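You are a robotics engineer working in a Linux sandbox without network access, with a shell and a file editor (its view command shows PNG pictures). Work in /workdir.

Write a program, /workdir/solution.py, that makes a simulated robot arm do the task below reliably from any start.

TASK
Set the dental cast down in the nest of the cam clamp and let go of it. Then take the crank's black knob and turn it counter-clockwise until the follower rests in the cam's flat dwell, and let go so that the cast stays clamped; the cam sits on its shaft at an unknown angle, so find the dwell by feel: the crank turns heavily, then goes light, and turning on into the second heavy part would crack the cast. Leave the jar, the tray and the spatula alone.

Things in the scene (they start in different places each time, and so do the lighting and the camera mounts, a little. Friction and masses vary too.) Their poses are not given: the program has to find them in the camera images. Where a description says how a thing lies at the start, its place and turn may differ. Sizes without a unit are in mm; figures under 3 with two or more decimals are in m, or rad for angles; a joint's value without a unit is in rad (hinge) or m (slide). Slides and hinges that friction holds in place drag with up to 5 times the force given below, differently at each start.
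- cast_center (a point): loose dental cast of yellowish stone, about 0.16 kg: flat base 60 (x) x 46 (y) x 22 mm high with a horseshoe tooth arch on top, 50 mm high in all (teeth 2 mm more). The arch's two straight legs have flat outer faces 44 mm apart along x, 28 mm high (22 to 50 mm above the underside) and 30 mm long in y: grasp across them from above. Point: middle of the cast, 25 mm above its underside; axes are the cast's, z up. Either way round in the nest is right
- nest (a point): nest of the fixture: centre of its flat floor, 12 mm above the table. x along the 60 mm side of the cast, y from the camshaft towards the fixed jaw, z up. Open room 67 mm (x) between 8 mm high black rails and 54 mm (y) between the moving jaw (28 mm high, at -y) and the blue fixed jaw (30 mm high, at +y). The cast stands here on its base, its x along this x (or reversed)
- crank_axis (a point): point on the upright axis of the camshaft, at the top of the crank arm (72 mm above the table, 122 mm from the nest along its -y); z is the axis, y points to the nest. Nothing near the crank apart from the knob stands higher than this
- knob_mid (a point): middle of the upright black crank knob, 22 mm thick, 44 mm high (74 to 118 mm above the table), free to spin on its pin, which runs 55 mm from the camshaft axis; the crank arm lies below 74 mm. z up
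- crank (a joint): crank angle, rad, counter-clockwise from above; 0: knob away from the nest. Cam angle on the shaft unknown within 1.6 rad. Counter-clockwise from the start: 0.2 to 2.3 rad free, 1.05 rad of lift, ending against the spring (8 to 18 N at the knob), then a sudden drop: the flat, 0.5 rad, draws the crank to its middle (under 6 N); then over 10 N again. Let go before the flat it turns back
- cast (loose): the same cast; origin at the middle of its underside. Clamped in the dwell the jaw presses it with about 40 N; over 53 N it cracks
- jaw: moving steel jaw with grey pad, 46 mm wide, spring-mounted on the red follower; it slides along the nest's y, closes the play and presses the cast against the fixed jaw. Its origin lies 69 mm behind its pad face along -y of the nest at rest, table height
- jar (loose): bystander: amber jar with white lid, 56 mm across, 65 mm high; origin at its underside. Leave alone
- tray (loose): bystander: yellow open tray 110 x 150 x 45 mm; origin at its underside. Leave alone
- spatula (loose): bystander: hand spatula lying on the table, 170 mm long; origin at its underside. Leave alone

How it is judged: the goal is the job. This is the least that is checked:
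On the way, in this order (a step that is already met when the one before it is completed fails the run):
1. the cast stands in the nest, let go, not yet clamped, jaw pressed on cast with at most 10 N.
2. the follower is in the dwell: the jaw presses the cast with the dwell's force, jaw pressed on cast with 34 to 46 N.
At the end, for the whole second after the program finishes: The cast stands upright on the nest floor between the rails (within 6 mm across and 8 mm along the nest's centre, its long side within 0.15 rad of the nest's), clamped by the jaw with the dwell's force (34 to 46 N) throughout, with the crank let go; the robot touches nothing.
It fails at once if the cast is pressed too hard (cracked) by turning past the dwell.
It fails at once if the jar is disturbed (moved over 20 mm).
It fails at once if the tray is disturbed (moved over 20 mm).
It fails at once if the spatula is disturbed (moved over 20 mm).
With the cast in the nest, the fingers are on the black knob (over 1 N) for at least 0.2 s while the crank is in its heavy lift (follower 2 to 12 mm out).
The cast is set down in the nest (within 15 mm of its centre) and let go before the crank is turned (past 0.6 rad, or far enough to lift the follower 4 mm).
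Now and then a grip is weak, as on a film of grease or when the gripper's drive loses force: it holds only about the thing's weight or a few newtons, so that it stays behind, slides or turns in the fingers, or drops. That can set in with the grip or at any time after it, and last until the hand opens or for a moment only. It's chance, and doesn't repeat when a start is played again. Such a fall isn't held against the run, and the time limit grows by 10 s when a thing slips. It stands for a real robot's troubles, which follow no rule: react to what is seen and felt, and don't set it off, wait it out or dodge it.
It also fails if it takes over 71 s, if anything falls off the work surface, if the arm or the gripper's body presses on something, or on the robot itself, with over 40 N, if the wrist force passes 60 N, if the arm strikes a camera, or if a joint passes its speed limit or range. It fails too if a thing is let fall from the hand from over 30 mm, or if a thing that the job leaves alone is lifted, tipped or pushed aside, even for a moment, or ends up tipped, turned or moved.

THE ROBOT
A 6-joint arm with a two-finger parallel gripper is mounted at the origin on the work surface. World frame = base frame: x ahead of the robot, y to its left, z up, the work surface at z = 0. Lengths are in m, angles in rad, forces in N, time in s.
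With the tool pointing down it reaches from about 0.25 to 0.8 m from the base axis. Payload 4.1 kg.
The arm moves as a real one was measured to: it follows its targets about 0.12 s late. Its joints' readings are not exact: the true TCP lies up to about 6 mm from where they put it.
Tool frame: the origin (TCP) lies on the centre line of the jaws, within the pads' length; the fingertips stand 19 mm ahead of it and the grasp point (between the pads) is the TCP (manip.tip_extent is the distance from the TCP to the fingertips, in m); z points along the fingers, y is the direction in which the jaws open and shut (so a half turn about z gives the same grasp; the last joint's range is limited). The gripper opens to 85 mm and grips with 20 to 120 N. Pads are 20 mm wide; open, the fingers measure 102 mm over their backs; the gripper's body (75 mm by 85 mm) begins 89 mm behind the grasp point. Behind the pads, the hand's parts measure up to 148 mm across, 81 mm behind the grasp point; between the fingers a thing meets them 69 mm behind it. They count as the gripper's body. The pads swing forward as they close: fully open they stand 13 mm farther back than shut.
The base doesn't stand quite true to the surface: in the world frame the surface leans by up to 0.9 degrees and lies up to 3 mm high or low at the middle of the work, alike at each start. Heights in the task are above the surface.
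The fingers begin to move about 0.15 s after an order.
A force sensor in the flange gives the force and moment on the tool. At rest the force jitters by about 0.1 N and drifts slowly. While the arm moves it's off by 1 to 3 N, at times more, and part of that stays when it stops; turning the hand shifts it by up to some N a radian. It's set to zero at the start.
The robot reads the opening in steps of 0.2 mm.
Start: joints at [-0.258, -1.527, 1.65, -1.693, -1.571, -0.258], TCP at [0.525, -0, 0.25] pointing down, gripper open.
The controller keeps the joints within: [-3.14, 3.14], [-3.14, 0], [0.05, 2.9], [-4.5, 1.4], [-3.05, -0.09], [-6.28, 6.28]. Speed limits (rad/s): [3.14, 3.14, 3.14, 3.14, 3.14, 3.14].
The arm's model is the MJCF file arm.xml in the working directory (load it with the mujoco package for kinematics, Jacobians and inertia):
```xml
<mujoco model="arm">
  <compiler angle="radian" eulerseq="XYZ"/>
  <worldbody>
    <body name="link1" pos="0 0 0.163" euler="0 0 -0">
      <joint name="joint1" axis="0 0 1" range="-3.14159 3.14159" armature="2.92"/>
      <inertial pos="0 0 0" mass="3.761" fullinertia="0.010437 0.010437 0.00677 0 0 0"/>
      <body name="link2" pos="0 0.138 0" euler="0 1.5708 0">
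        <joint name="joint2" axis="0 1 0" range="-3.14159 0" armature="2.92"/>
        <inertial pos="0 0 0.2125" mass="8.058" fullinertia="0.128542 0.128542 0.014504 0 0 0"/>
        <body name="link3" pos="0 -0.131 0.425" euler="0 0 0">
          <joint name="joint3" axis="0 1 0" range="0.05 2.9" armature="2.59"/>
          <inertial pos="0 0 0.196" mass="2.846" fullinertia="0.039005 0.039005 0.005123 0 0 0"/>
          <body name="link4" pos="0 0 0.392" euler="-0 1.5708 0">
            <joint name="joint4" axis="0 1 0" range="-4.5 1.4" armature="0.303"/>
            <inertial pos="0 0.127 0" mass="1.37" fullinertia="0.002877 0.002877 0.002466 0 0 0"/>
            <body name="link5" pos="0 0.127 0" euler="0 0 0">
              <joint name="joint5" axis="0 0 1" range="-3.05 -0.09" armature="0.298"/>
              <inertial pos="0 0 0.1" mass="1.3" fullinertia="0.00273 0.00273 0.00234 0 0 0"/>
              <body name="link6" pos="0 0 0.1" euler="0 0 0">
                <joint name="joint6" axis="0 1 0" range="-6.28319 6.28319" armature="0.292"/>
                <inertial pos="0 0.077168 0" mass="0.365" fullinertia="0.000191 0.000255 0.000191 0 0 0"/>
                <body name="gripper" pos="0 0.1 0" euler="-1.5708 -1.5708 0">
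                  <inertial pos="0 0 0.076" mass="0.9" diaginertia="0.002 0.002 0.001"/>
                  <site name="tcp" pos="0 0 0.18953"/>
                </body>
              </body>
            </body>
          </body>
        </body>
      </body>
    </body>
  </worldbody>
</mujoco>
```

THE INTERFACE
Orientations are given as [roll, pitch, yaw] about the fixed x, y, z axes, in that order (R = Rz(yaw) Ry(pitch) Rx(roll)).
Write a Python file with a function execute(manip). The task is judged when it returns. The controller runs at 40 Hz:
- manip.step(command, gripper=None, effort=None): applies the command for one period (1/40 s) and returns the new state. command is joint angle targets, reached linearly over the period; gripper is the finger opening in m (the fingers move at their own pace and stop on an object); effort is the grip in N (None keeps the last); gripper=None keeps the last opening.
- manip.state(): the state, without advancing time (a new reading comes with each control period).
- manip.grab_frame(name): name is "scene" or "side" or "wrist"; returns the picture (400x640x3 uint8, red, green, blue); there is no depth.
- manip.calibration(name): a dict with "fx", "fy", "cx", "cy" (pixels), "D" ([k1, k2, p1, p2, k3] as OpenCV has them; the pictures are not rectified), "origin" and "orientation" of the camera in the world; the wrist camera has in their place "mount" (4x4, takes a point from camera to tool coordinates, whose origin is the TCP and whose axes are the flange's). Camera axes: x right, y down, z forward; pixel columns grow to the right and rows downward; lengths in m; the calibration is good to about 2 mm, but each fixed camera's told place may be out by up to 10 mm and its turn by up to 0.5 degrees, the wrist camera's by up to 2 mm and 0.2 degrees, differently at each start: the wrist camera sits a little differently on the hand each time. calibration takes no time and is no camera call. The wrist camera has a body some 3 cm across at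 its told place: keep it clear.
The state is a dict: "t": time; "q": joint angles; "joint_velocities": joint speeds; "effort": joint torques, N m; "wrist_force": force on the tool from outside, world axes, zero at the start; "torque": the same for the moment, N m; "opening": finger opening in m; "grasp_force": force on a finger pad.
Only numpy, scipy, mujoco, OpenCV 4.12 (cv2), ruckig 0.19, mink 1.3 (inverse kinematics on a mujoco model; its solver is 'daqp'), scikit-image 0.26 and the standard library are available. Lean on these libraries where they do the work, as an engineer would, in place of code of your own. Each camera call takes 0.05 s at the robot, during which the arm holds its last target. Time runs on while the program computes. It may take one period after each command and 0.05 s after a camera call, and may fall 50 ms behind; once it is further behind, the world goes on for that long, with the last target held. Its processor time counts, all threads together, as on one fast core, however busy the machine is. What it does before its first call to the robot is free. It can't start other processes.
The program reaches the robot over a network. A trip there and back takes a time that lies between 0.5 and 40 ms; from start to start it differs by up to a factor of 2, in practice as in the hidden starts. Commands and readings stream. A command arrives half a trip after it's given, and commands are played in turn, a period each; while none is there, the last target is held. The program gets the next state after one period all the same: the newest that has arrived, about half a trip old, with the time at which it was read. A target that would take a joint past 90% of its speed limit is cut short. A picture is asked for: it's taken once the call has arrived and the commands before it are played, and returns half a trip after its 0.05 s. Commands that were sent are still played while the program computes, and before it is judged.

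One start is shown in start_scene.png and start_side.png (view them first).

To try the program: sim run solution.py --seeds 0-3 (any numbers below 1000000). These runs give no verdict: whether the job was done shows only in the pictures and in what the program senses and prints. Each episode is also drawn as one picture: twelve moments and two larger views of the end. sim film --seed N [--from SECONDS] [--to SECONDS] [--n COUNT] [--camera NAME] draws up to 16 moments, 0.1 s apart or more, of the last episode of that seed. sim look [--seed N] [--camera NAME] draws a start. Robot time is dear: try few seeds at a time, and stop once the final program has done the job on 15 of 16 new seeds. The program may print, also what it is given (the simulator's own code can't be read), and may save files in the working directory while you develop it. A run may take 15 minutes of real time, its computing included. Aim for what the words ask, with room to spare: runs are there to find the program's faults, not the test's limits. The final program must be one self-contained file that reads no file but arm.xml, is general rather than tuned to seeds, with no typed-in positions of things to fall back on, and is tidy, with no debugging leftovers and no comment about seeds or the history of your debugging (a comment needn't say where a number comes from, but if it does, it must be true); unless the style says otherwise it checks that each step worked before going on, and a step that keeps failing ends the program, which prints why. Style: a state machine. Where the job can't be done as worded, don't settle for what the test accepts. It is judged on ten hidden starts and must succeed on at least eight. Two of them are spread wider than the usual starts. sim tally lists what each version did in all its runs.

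View /workdir/start_scene.png

View /workdir/start_side.png

```bash
cd /workdir; ls -la; sim --help; sim run --help; sim look --help; sim film --help; nproc
```

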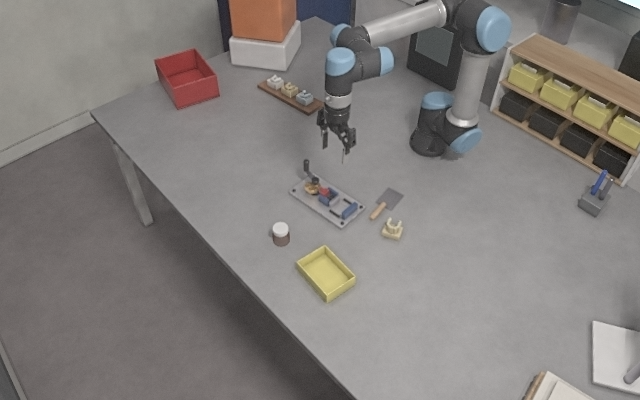

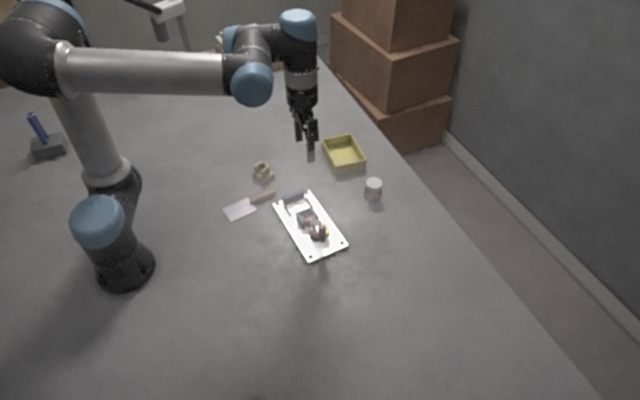

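```text
total 624
drwxr-xr-x  3 agent agent   4096 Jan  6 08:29 .
drwxr-xr-x 23 root  root    4096 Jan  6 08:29 ..
-rw-r--r--  1 agent agent   1909 Jan  1  1970 arm.xml
drwxr-xr-x  2 agent agent   4096 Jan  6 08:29 pics
-rw-r--r--  1 agent agent 316979 Jan  1  1970 start_scene.png
-rw-r--r--  1 agent agent 302316 Jan  1  1970 start_side.png
usage: sim [-h] {run,look,film,tally} ...

positional arguments:
  {run,look,film,tally}

options:
  -h, --help            show this help message and exit
usage: sim run [-h] [--seeds SEEDS] [--film] program

positional arguments:
  program

options:
  -h, --help     show this help message and exit
  --seeds SEEDS
  --film
usage: sim look [-h] [--seed SEED] [--camera CAMERA]

options:
  -h, --help       show this help message and exit
  --seed SEED
  --camera CAMERA
usage: sim film [-h] [--seed SEED] [--from START] [--to STOP] [--n N]
                [--camera CAMERA]

options:
  -h, --help       show this help message and exit
  --seed SEED
  --from START
  --to STOP
  --n N
  --camera CAMERA
4
```

```bash
cd /workdir; for s in 0 1 2 3 4 5; do sim look --seed $s; done; sim look --seed 0 --camera wrist; ls pics; python -c "import matplotlib; print('mpl')"; which python
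```

```text
picture: /workdir/pics/look_1.png
picture: /workdir/pics/look_2.png
picture: /workdir/pics/look_3.png
picture: /workdir/pics/look_4.png
picture: /workdir/pics/look_5.png
picture: /workdir/pics/look_6.png
picture: /workdir/pics/look_7.png
look_1.png
look_2.png
look_3.png
look_4.png
look_5.png
look_6.png
look_7.png
/bin/python
Traceback (most recent call last):
  File "<string>", line 1, in <module>
    import matplotlib; print('mpl')
    ^^^^^^^^^^^^^^^^^
ModuleNotFoundError: No module named 'matplotlib'
```

```bash
cd /workdir; python -c "
import cv2,numpy as np
ims=[cv2.imread(f'pics/look_{i}.png') for i in range(1,8)]
print([i.shape for i in ims])
cv2.imwrite('m.png',np.vstack([np.hstack(ims[i:i+2]) for i in (0,2,4)]))
"
```

View /workdir/m.png

View /workdir/pics/look_7.png

```text
[(400, 640, 3), (400, 640, 3), (400, 640, 3), (400, 640, 3), (400, 640, 3), (400, 640, 3), (400, 640, 3)]
```

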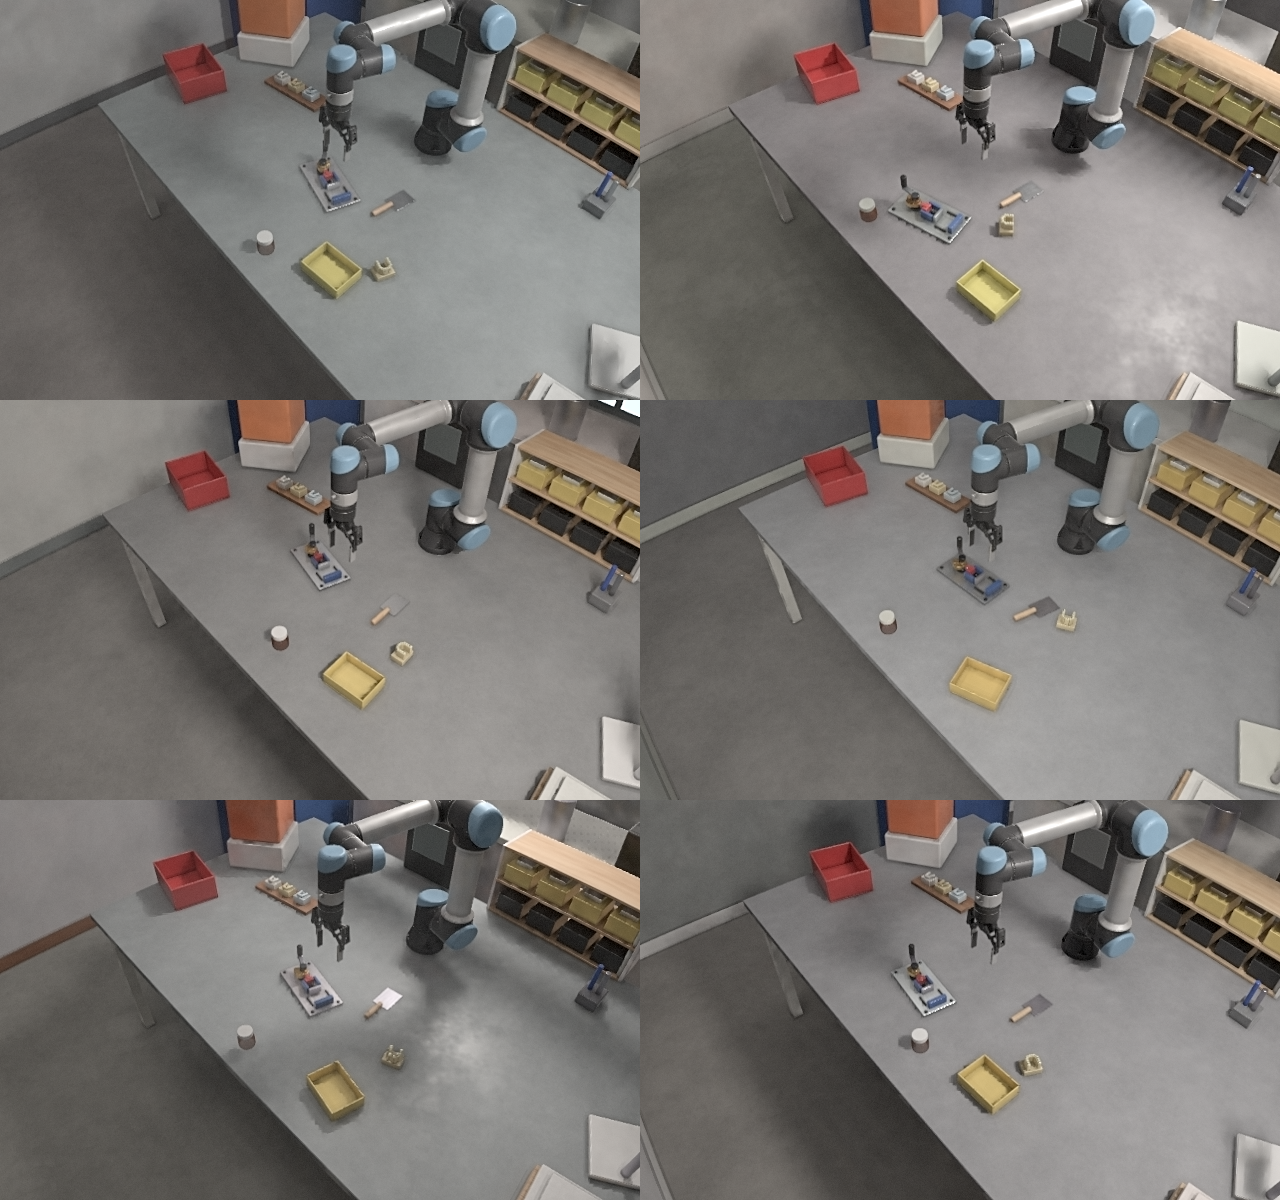

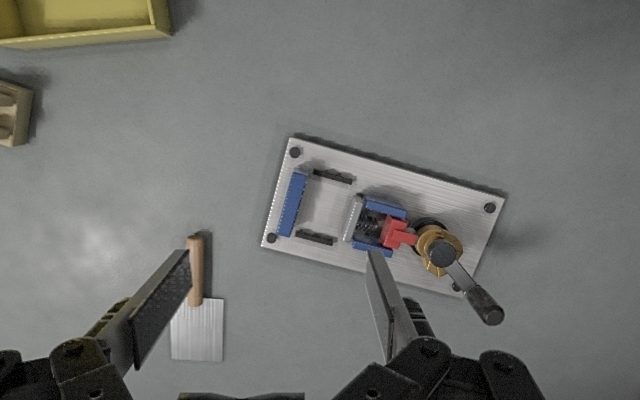

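```bash
cd /workdir; mkdir -p data; cat > probe.py <<'E'
import numpy as np, mujoco, cv2, pickle, time, os
def execute(manip):
    for n in ('scene','side','wrist'): print(n, manip.calibration(n))
    print(manip.state(), manip.tip_extent, [a for a in dir(manip) if not a.startswith('_')])
    m=mujoco.MjModel.from_xml_path('arm.xml'); d=mujoco.MjData(m)
    d.qpos[:]=manip.state()['q']; mujoco.mj_forward(m,d); print(d.site_xpos[0], d.site_xmat[0].reshape(3,3))
E
sim run probe.py --seeds 0
```

```text
seed 0: ran (1.3 s)
  peaks (forces smoothed over 0.04 s; joint_speed as a share of its limit): {'wrist_N': 0.03, 'joint_speed': 0.0}
  printed:
    scene {'fx': 479.42497598559925, 'fy': 479.42497598559925, 'cx': 319.2580952382069, 'cy': 196.96985463280475, 'D': array([-0.12963114,  0.        ,  0.        ,  0.        ,  0.        ]), 'origin': array([1.28023199, 0.79201368, 1.24445607]), 'orientation': array([-2.39882476, -0.0177352 ,  2.43426415])}
    side {'fx': 413.47168954527143, 'fy': 413.47168954527143, 'cx': 325.5589787295872, 'cy': 197.3276242164893, 'D': array([-0.00146392,  0.        ,  0.        ,  0.        ,  0.        ]), 'origin': array([ 0.24494045, -0.78641816,  0.93535719]), 'orientation': array([-2.37147260e+00,  2.31792149e-03, -4.25733683e-01])}
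    wrist {'fx': 387.65994633831224, 'fy': 387.65994633831224, 'cx': 316.793098921675, 'cy': 202.61039765890465, 'D': array([-0.00992288,  0.        ,  0.        ,  0.        ,  0.        ]), 'mount': array([[ 2.04686988e-03, -9.64235683e-01, -2.65038407e-01,
             8.11485229e-02],
           [ 9.99997739e-01,  1.82107578e-03,  1.09764847e-03,
             1.96351888e-02],
           [-5.75736798e-04, -2.65040055e-01,  9.64237231e-01,
            -1.69047847e-01],
           [ 0.00000000e+00,  0.00000000e+00,  0.00000000e+00,
             1.00000000e+00]])}
    {'t': 0.0, 'q': array([-0.258096, -1.527096,  1.649604, -1.6932  , -1.5708  , -0.258108]), 'joint_velocities': array([ 1.24930454e-03, -7.51772492e-04, -2.64007199e-03, -1.17137210e-03,
           -1.78547147e-03, -7.25856609e-05]), 'effort': array([-2.95179169e-01, -2.45552669e+01, -2.29955180e+01, -2.53074088e+00,
           -2.22345187e-02,  1.81493674e-03]), 'wrist_force': array([0., 0., 0.]), 'torque': array([-6.76560274e-05, -9.51941920e-04,  5.75839567e-04]), 'grasp_force': 0.0, 'opening': 0.08532000000000001} 0.019 ['Unreachable', 'calibration', 'grab_frame', 'state', 'step', 'tip_extent']
    [5.24986941e-01 5.73187236e-07 2.50148484e-01] [[ 9.99999994e-01  1.56724514e-05 -1.08911824e-04]
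     [ 1.56747690e-05 -1.00000000e+00  2.12787326e-05]
     [-1.08911490e-04 -2.12804396e-05 -9.99999994e-01]]
1 run
```

```bash
cd /workdir; cat > probe.py <<'E'
import numpy as np, mujoco, cv2, pickle, time, os
from scipy.spatial.transform import Rotation as Rot
m=mujoco.MjModel.from_xml_path('arm.xml'); d=mujoco.MjData(m)
def fk(q):
    d.qpos[:]=q; mujoco.mj_kinematics(m,d); mujoco.mj_comPos(m,d)
    T=np.eye(4); T[:3,:3]=d.site_xmat[0].reshape(3,3); T[:3,3]=d.site_xpos[0]; return T
def ik(p,yaw,q):
    q=q.copy(); R=Rot.from_euler('xyz',[np.pi,0,yaw]).as_matrix(); J=np.zeros((6,6))
    q[5]=q[0]-yaw
    for i in range(30):
        T=fk(q); e=np.r_[p-T[:3,3],Rot.from_matrix(R@T[:3,:3].T).as_rotvec()]
        mujoco.mj_jacSite(m,d,J[:3],J[3:],0); q+=np.clip(np.linalg.solve(J,e),-.3,.3)
    return q
def execute(manip):
    q=manip.state()['q']; out=[]; cal={n:manip.calibration(n) for n in ('scene','side','wrist')}
    F=np.array([.485,-.07]); C=np.array([.588,.30])
    views=[((.58,.06,.42),0)]+[((*F,.16),y) for y in (0,1.3,2.9,-1.6)]+[((*F,.25),0)]+[((*C,.12),y) for y in (0,1.57,3.0)]
    for p,y in views:
        q1=ik(np.array(p),y,q); n=int(40*max(1.2,np.abs(q1-q).max()*.8))
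        for i in range(1,n+1):
            s=i/n; s=s**3*(10-15*s+6*s*s); manip.step(q+(q1-q)*s)
        q=q1
        for i in range(14): st=manip.step(q)
        im=manip.grab_frame('wrist'); out.append((im,fk(st['q']),st['q']))
        print(st['t'],np.round(fk(st['q'])[:3,3]-p,4),st['wrist_force'].round(1),np.round(st['q']-q,4))
    pickle.dump((cal,out),open('data/p0.pkl','wb'))
E
sim run probe.py --seeds 0; python -c "
import pickle,cv2,numpy as np
cal,out=pickle.load(open('data/p0.pkl','rb'))
ims=[o[0][...,::-1] for o in out]
cv2.imwrite('m.png',np.vstack([np.hstack(ims[i:i+3]) for i in (0,3,6)]))
for i,im in enumerate(ims): cv2.imwrite(f'data/v{i}.png',cv2.resize(im,None,fx=3,fy=3,interpolation=cv2.INTER_CUBIC))
"
```

View /workdir/m.png

```text
seed 0: ran (18.57 s)
  peaks (forces smoothed over 0.04 s; joint_speed as a share of its limit): {'wrist_N': 2.2, 'joint_speed': 0.74}
  printed:
    1.5333 [ 0.  0. -0.] [-0.3  0.1 -0.2] [ 0. -0.  0. -0.  0. -0.]
    3.1667 [ 0. -0.  0.] [ 0.5  0.7 -0.7] [ 0.      0.     -0.0001  0.0001 -0.      0.    ]
    4.8 [-0. -0. -0.] [-10.3  -4.7   0. ] [-0.      0.      0.     -0.     -0.      0.0001]
    6.5083 [-0. -0. -0.] [ -5.6 -17.4   0. ] [-0.      0.     -0.      0.     -0.      0.0001]
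    10.5167 [ 0. -0.  0.] [  7.7 -10.7   0.1] [-0.  0. -0. -0. -0. -0.]
    12.225 [ 0.  0. -0.] [-0.4  0.4 -1. ] [ 0.     -0.      0.     -0.      0.      0.0001]
    13.8583 [-0. -0. -0.] [-0.1 -0.6 -0.4] [ 0.      0.      0.      0.      0.     -0.0001]
    15.5417 [0. 0. 0.] [-11.3  -8.   -0.4] [ 0.      0.     -0.      0.      0.      0.0001]
    17.175 [-0. -0. -0.] [ -4.8 -18.5   0.2] [-0.      0.      0.     -0.     -0.      0.0001]
seed 0 drawn, picture: /workdir/pics/film_2_0.png
1 run
```

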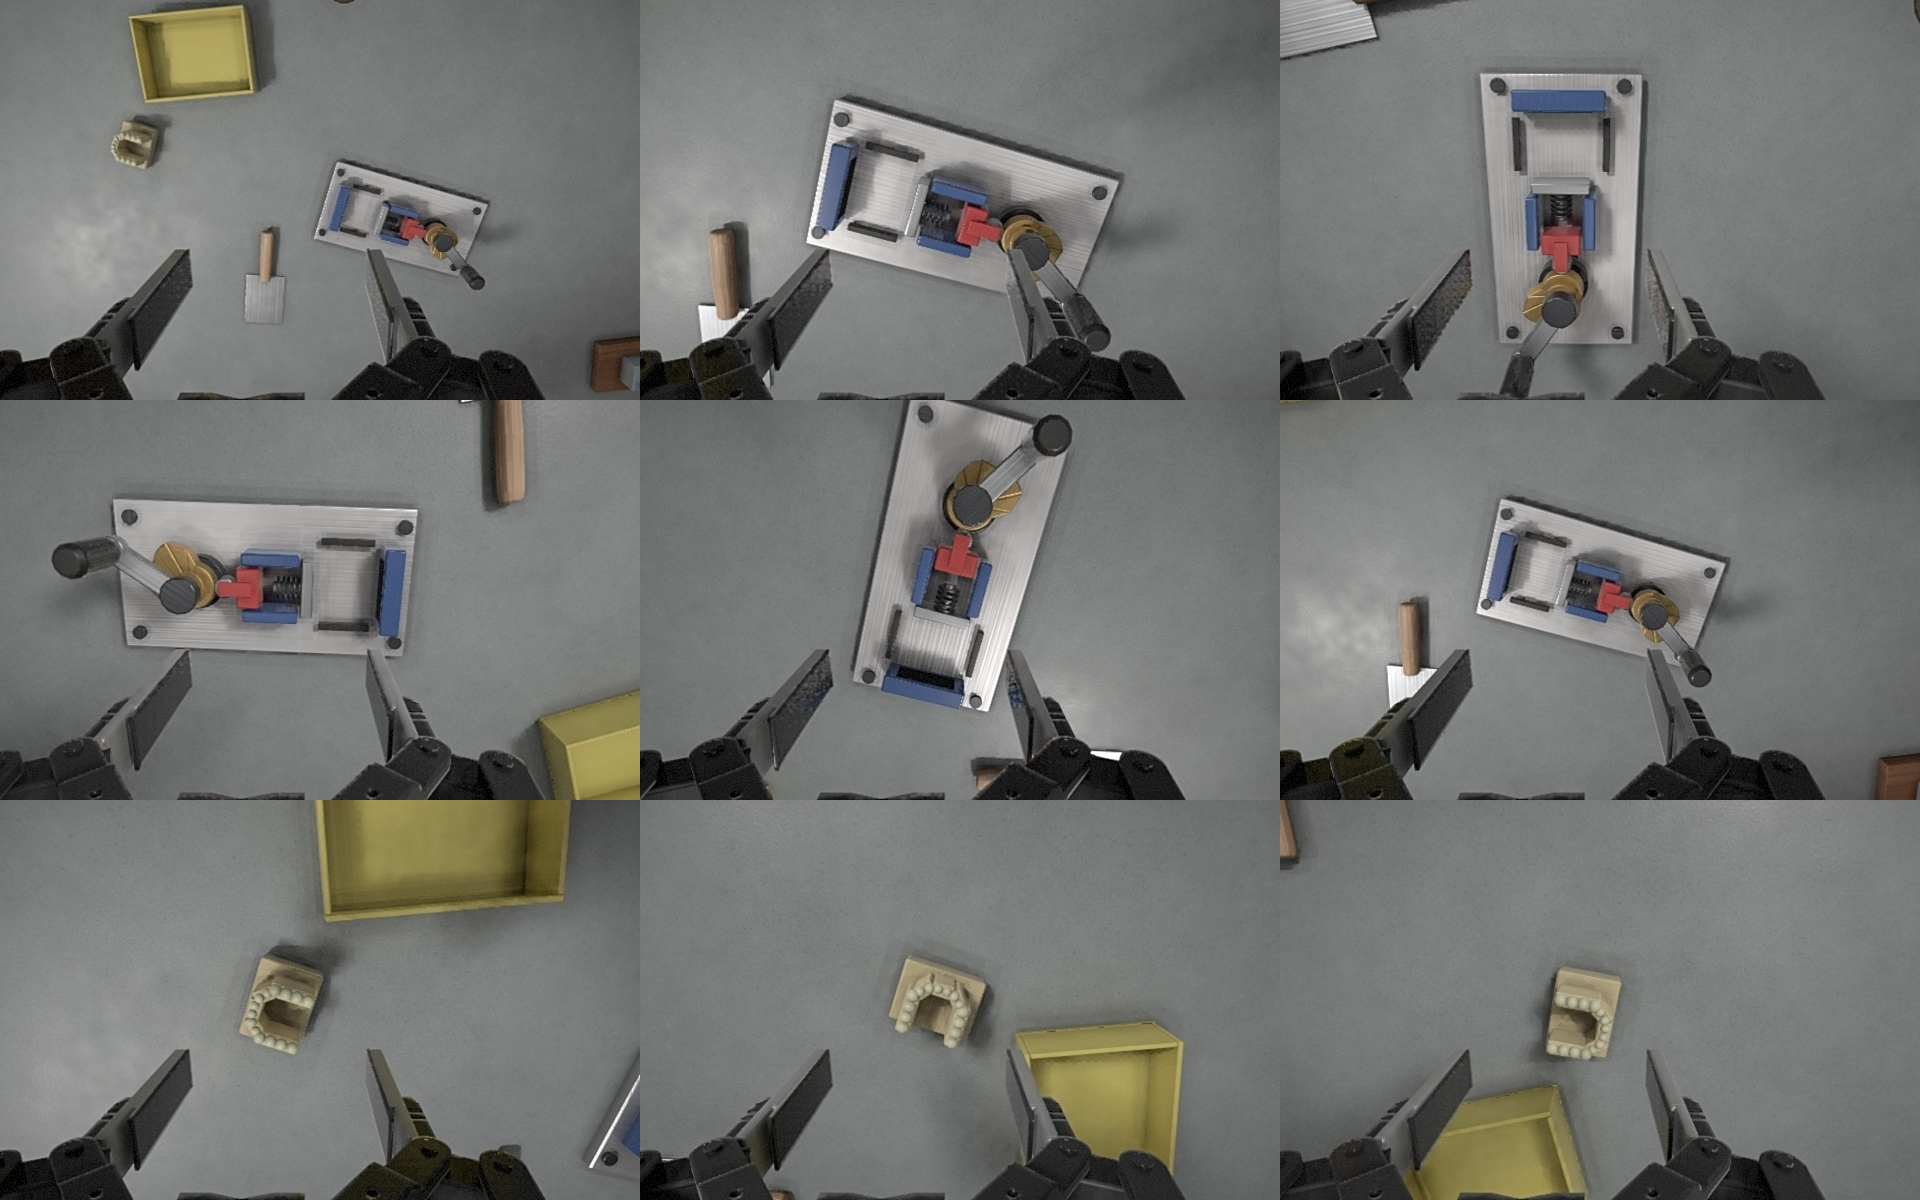

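```bash
cd /workdir; cat > geo.py <<'E'
import pickle,cv2,numpy as np
cal,out=pickle.load(open('data/p0.pkl','rb'))
c=cal['wrist']; K=np.array([[c['fx'],0,c['cx']],[0,c['fy'],c['cy']],[0,0,1]])
def proj(P,Tc):
    Ti=np.linalg.inv(Tc); p=P@Ti[:3,:3].T+Ti[:3,3]; x=p[...,:2]/p[...,2:]; r=(x**2).sum(-1,keepdims=True)
    return x*(1+c['D'][0]*r)*c['fx']+[c['cx'],c['cy']]
def tri(obs):
    A=np.zeros((3,3));b=np.zeros(3)
    for i,uv in obs:
        Tc=out[i][1]@c['mount']; x=cv2.undistortPoints(np.array([[uv]],float),K,c['D'])[0,0]; r=Tc[:3,:3]@np.r_[x,1]; r/=np.linalg.norm(r)
        M=np.eye(3)-np.outer(r,r);A+=M;b+=M@Tc[:3,3]
    P=np.linalg.solve(A,b); return P,[np.round(proj(P,out[i][1]@c['mount'])-uv,1) for i,uv in obs]
if __name__=='__main__':
  for n,o in dict(s1=[(1,(201,119)),(2,(217,86)),(3,(405,127)),(4,(336,301)),(5,(227,114))],s2=[(1,(178,232)),(2,(344,86)),(3,(394,243)),(4,(228,277)),(5,(206,204))],
    s3=[(1,(459,192)),(2,(232,332)),(3,(129,117))],hub=[(1,(393,251)),(2,(279,310)),(3,(177,196)),(4,(332,105)),(5,(374,216))],knob=[(1,(456,337)),(3,(69,159)),(4,(412,35)),(5,(420,275))]).items():
    try: print(n,*tri(o))
    except Exception as e: print(e)
E
python geo.py; python -c "
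import cv2,numpy as np
ims=[cv2.imread(f'data/v{i}.png') for i in range(9)]
cv2.imwrite('m.png',np.hstack([cv2.resize(ims[i][420:810,680:1060],None,fx=1.6,fy=1.6) for i in (6,7,8)]))"
```

View /workdir/data/v3.png

View /workdir/m.png

```text
s1 [0.490186   0.02126121 0.00588135] [array([-14.1,  68.9]), array([50.7, -0.5]), array([-5.8, 47.9]), array([-43.8, -10.9]), array([-13.2,  54.9])]
s2 [ 0.50819325 -0.01393965  0.1259456 ] [array([ -0.5, -25.9]), array([-51.2,  51.8]), array([-6.6, 18.2]), array([19.5, 57.3]), array([ 12. , -29.9])]
s3 [ 0.40949519 -0.22024089 -0.05113091] [array([-18.9,  58.5]), array([37.3, -7. ]), array([-0.3, 25.4])]
hub [ 0.45388808 -0.14563057  0.05872283] [array([-2. ,  0.6]), array([-0.3,  0.8]), array([-0.2, -0.7]), array([-1.8, -1.7]), array([-0.1, -0.2])]
knob [ 0.4109465  -0.18230419  0.10241267] [array([-1.9, -0.8]), array([-0.5,  0.4]), array([-1.1, -2.1]), array([-0.2,  1.2])]
```

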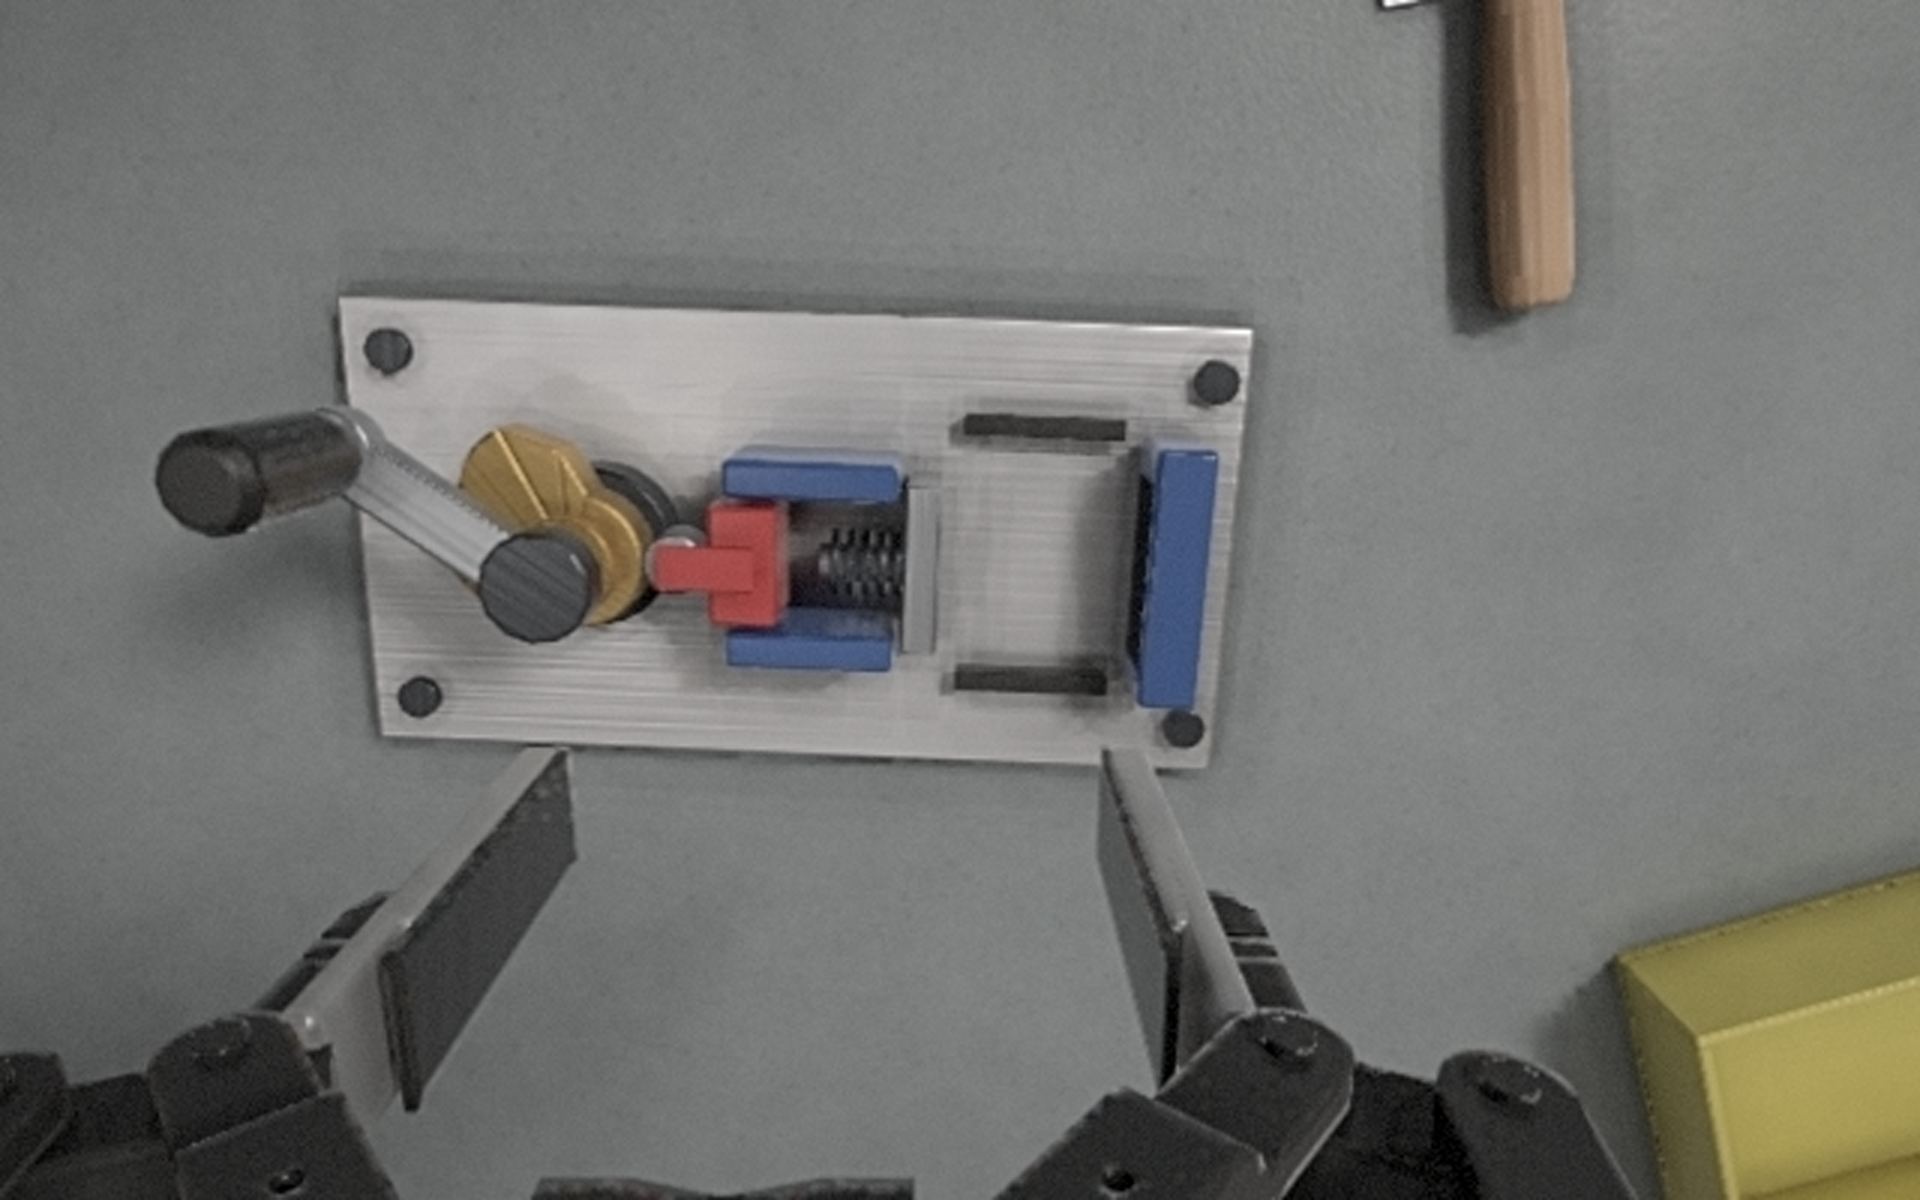

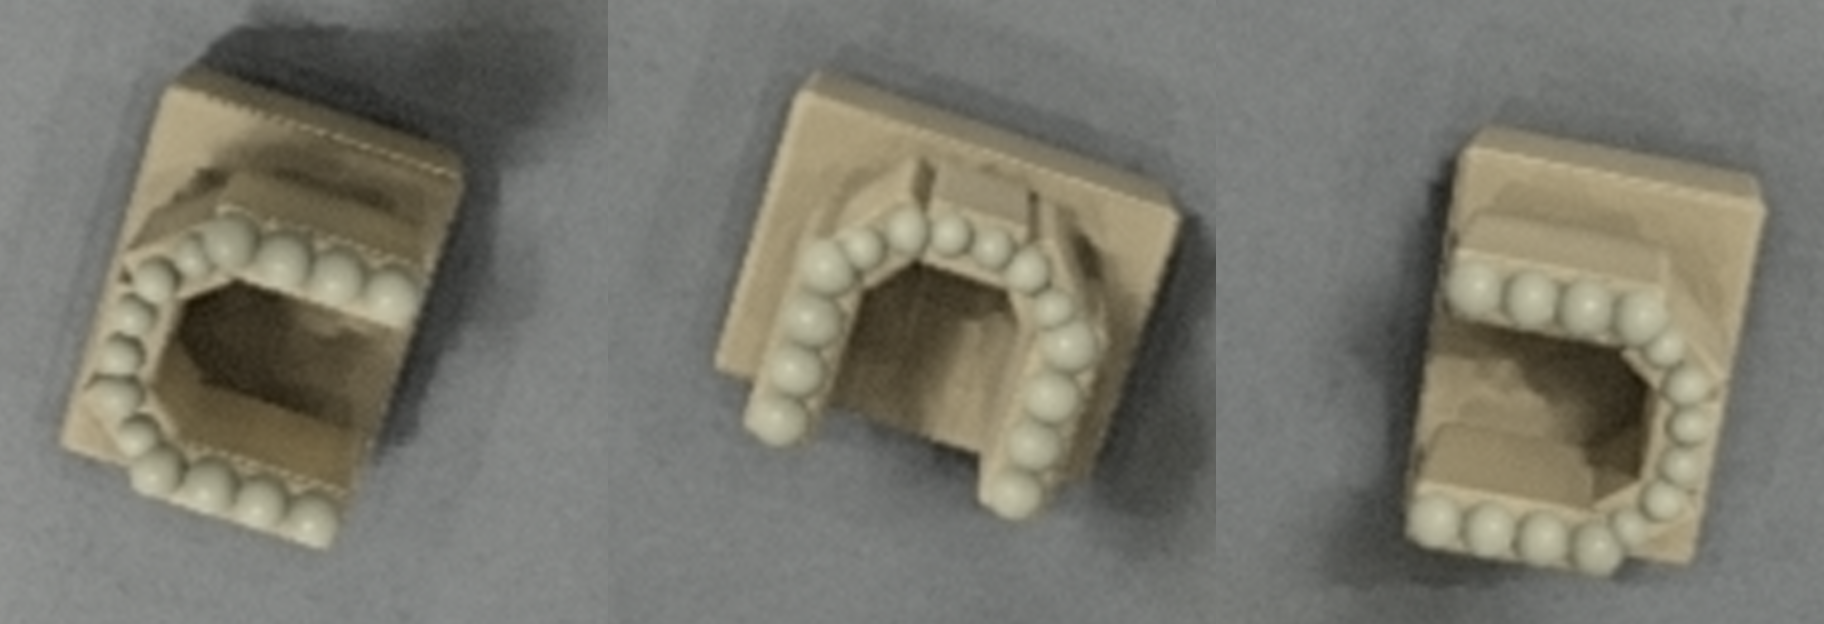

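```bash
cd /workdir; cat > ba.py <<'E'
from geo import *
from scipy.optimize import least_squares
from scipy.spatial.transform import Rotation as Rot
from probe import fk
np.set_printoptions(suppress=True,precision=4,linewidth=150)
O=dict(spp=[(0,(341,172)),(1,(201,119)),(2,(344,86)),(3,(394,243)),(4,(228,277)),(5,(227,114))],smp=[(0,(322,232)),(1,(178,232)),(2,(217,86)),(3,(405,127)),(4,(336,301)),(5,(206,204))],
 spm=[(0,(477,211)),(1,(459,192)),(2,(337,332)),(3,(140,231)),(4,(285,14)),(5,(430,173))],smm=[(2,(232,332)),(3,(129,117))],
 hub=[(0,(443,242)),(1,(393,251)),(2,(279,310)),(3,(177,196)),(4,(332,105)),(5,(374,216))],knob=[(1,(456,337)),(3,(69,160)),(4,(412,35)),(5,(420,275))])
def refine(i,uv,r):
    g=cv2.cvtColor(out[i][0],cv2.COLOR_RGB2GRAY).astype(float); return uv
for n,o in O.items(): print(n,*tri(o))
P0=np.array([tri(o)[0] for o in O.values()])
def res(x,sig):
    P=x[:18].reshape(-1,3); M=np.eye(4); M[:3,:3]=Rot.from_rotvec(x[21:24]).as_matrix(); M[:3,3]=x[18:21]
    r=[]
    for p,o in zip(P,O.values()):
        for i,uv in o:
            Tc=fk(out[i][2]+x[24:30])@c['mount']@M
            r+=list((proj(p,Tc)-[c['cx'],c['cy']])*(1+x[30])+[c['cx'],c['cy']]-uv)
    return np.r_[np.array(r)/.5,x[18:]/sig]
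for sig in ([.0012]*3+[.002]*3+[1e-6]*6+[1e-6],[.0012]*3+[.002]*3+[.004]*6+[1e-6],[.0012]*3+[.002]*3+[.004]*6+[.01]):
    s=least_squares(res,np.r_[P0.ravel(),np.zeros(13)],args=(np.array(sig),),x_scale=1e-3); print(s.fun[:-13].std()*.5,s.x[18:]);P=s.x[:18].reshape(-1,3);print(P, np.linalg.norm((P[4]-P[5])[:2]),np.linalg.norm(P[0]-P[1]),np.linalg.norm(P[0]-P[2]))
E
python ba.py
```

```text
spp [0.5485 0.0042 0.0083] [array([-0.8,  0.9]), array([-0.2, -0.5]), array([-0.1,  0.6]), array([-1.2, -0. ]), array([-1.1, -1.1]), array([-1.2, -0.3])]
smp [0.4514 0.032  0.0079] [array([-0.4,  1. ]), array([-0.2, -0.5]), array([-0.3, -0.6]), array([-1.1, -0.1]), array([-1.5, -0.5]), array([ 0., -0.])]
spm [ 0.4861 -0.2132  0.0024] [array([-0.4,  0.3]), array([-0.4,  0. ]), array([-0.3, -0.2]), array([-1. ,  0.1]), array([-0.6, -1. ]), array([-0.4, -0.6])]
smm [ 0.3904 -0.1843  0.0061] [array([-0.1, -0.2]), array([-0.2,  0.1])]
hub [ 0.454  -0.1458  0.0578] [array([0.3, 1. ]), array([-2.1, -0.1]), array([0. , 0.3]), array([ 0.2, -0.8]), array([-2. , -1.9]), array([-0.1, -0.6])]
knob [ 0.4113 -0.1821  0.1031] [array([-1.8, -0.7]), array([-0.6,  0.1]), array([-1.5, -1.9]), array([-0.2,  1.2])]
0.517509864591219 [-0.0011 -0.0006 -0.0002 -0.0033  0.0007  0.0022  0.      0.      0.      0.     -0.      0.     -0.    ]
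[[ 0.548   0.004   0.0109]
 [ 0.4516  0.0315  0.0108]
 [ 0.4857 -0.2117  0.0058]
 [ 0.3905 -0.183   0.0094]
 [ 0.4538 -0.145   0.0604]
 [ 0.4114 -0.1811  0.1049]] 0.055739224851733125 0.10028320744403131 0.22453468731074736
0.4984484063386774 [-0.0011  0.0002  0.0001 -0.001   0.0008  0.001   0.     -0.0004  0.0012  0.0036  0.0001  0.0019 -0.    ]
[[ 0.5459  0.0047  0.0106]
 [ 0.4497  0.0323  0.0109]
 [ 0.4836 -0.2105  0.0051]
 [ 0.3885 -0.1821  0.0088]
 [ 0.4521 -0.1438  0.0604]
 [ 0.41   -0.1799  0.105 ]] 0.05538801537013423 0.10006547782095557 0.22411697412503756
0.4981175204489214 [-0.0011  0.0003  0.0001 -0.001   0.0008  0.001   0.     -0.0005  0.0008  0.0036  0.0003  0.0019 -0.0017]
[[ 0.5462  0.0048  0.0111]
 [ 0.4499  0.0324  0.0113]
 [ 0.4838 -0.2107  0.0056]
 [ 0.3887 -0.1822  0.0092]
 [ 0.4523 -0.1439  0.0609]
 [ 0.4102 -0.18    0.1054]] 0.05541346095890482 0.10017044163171648 0.22434957367324068
```

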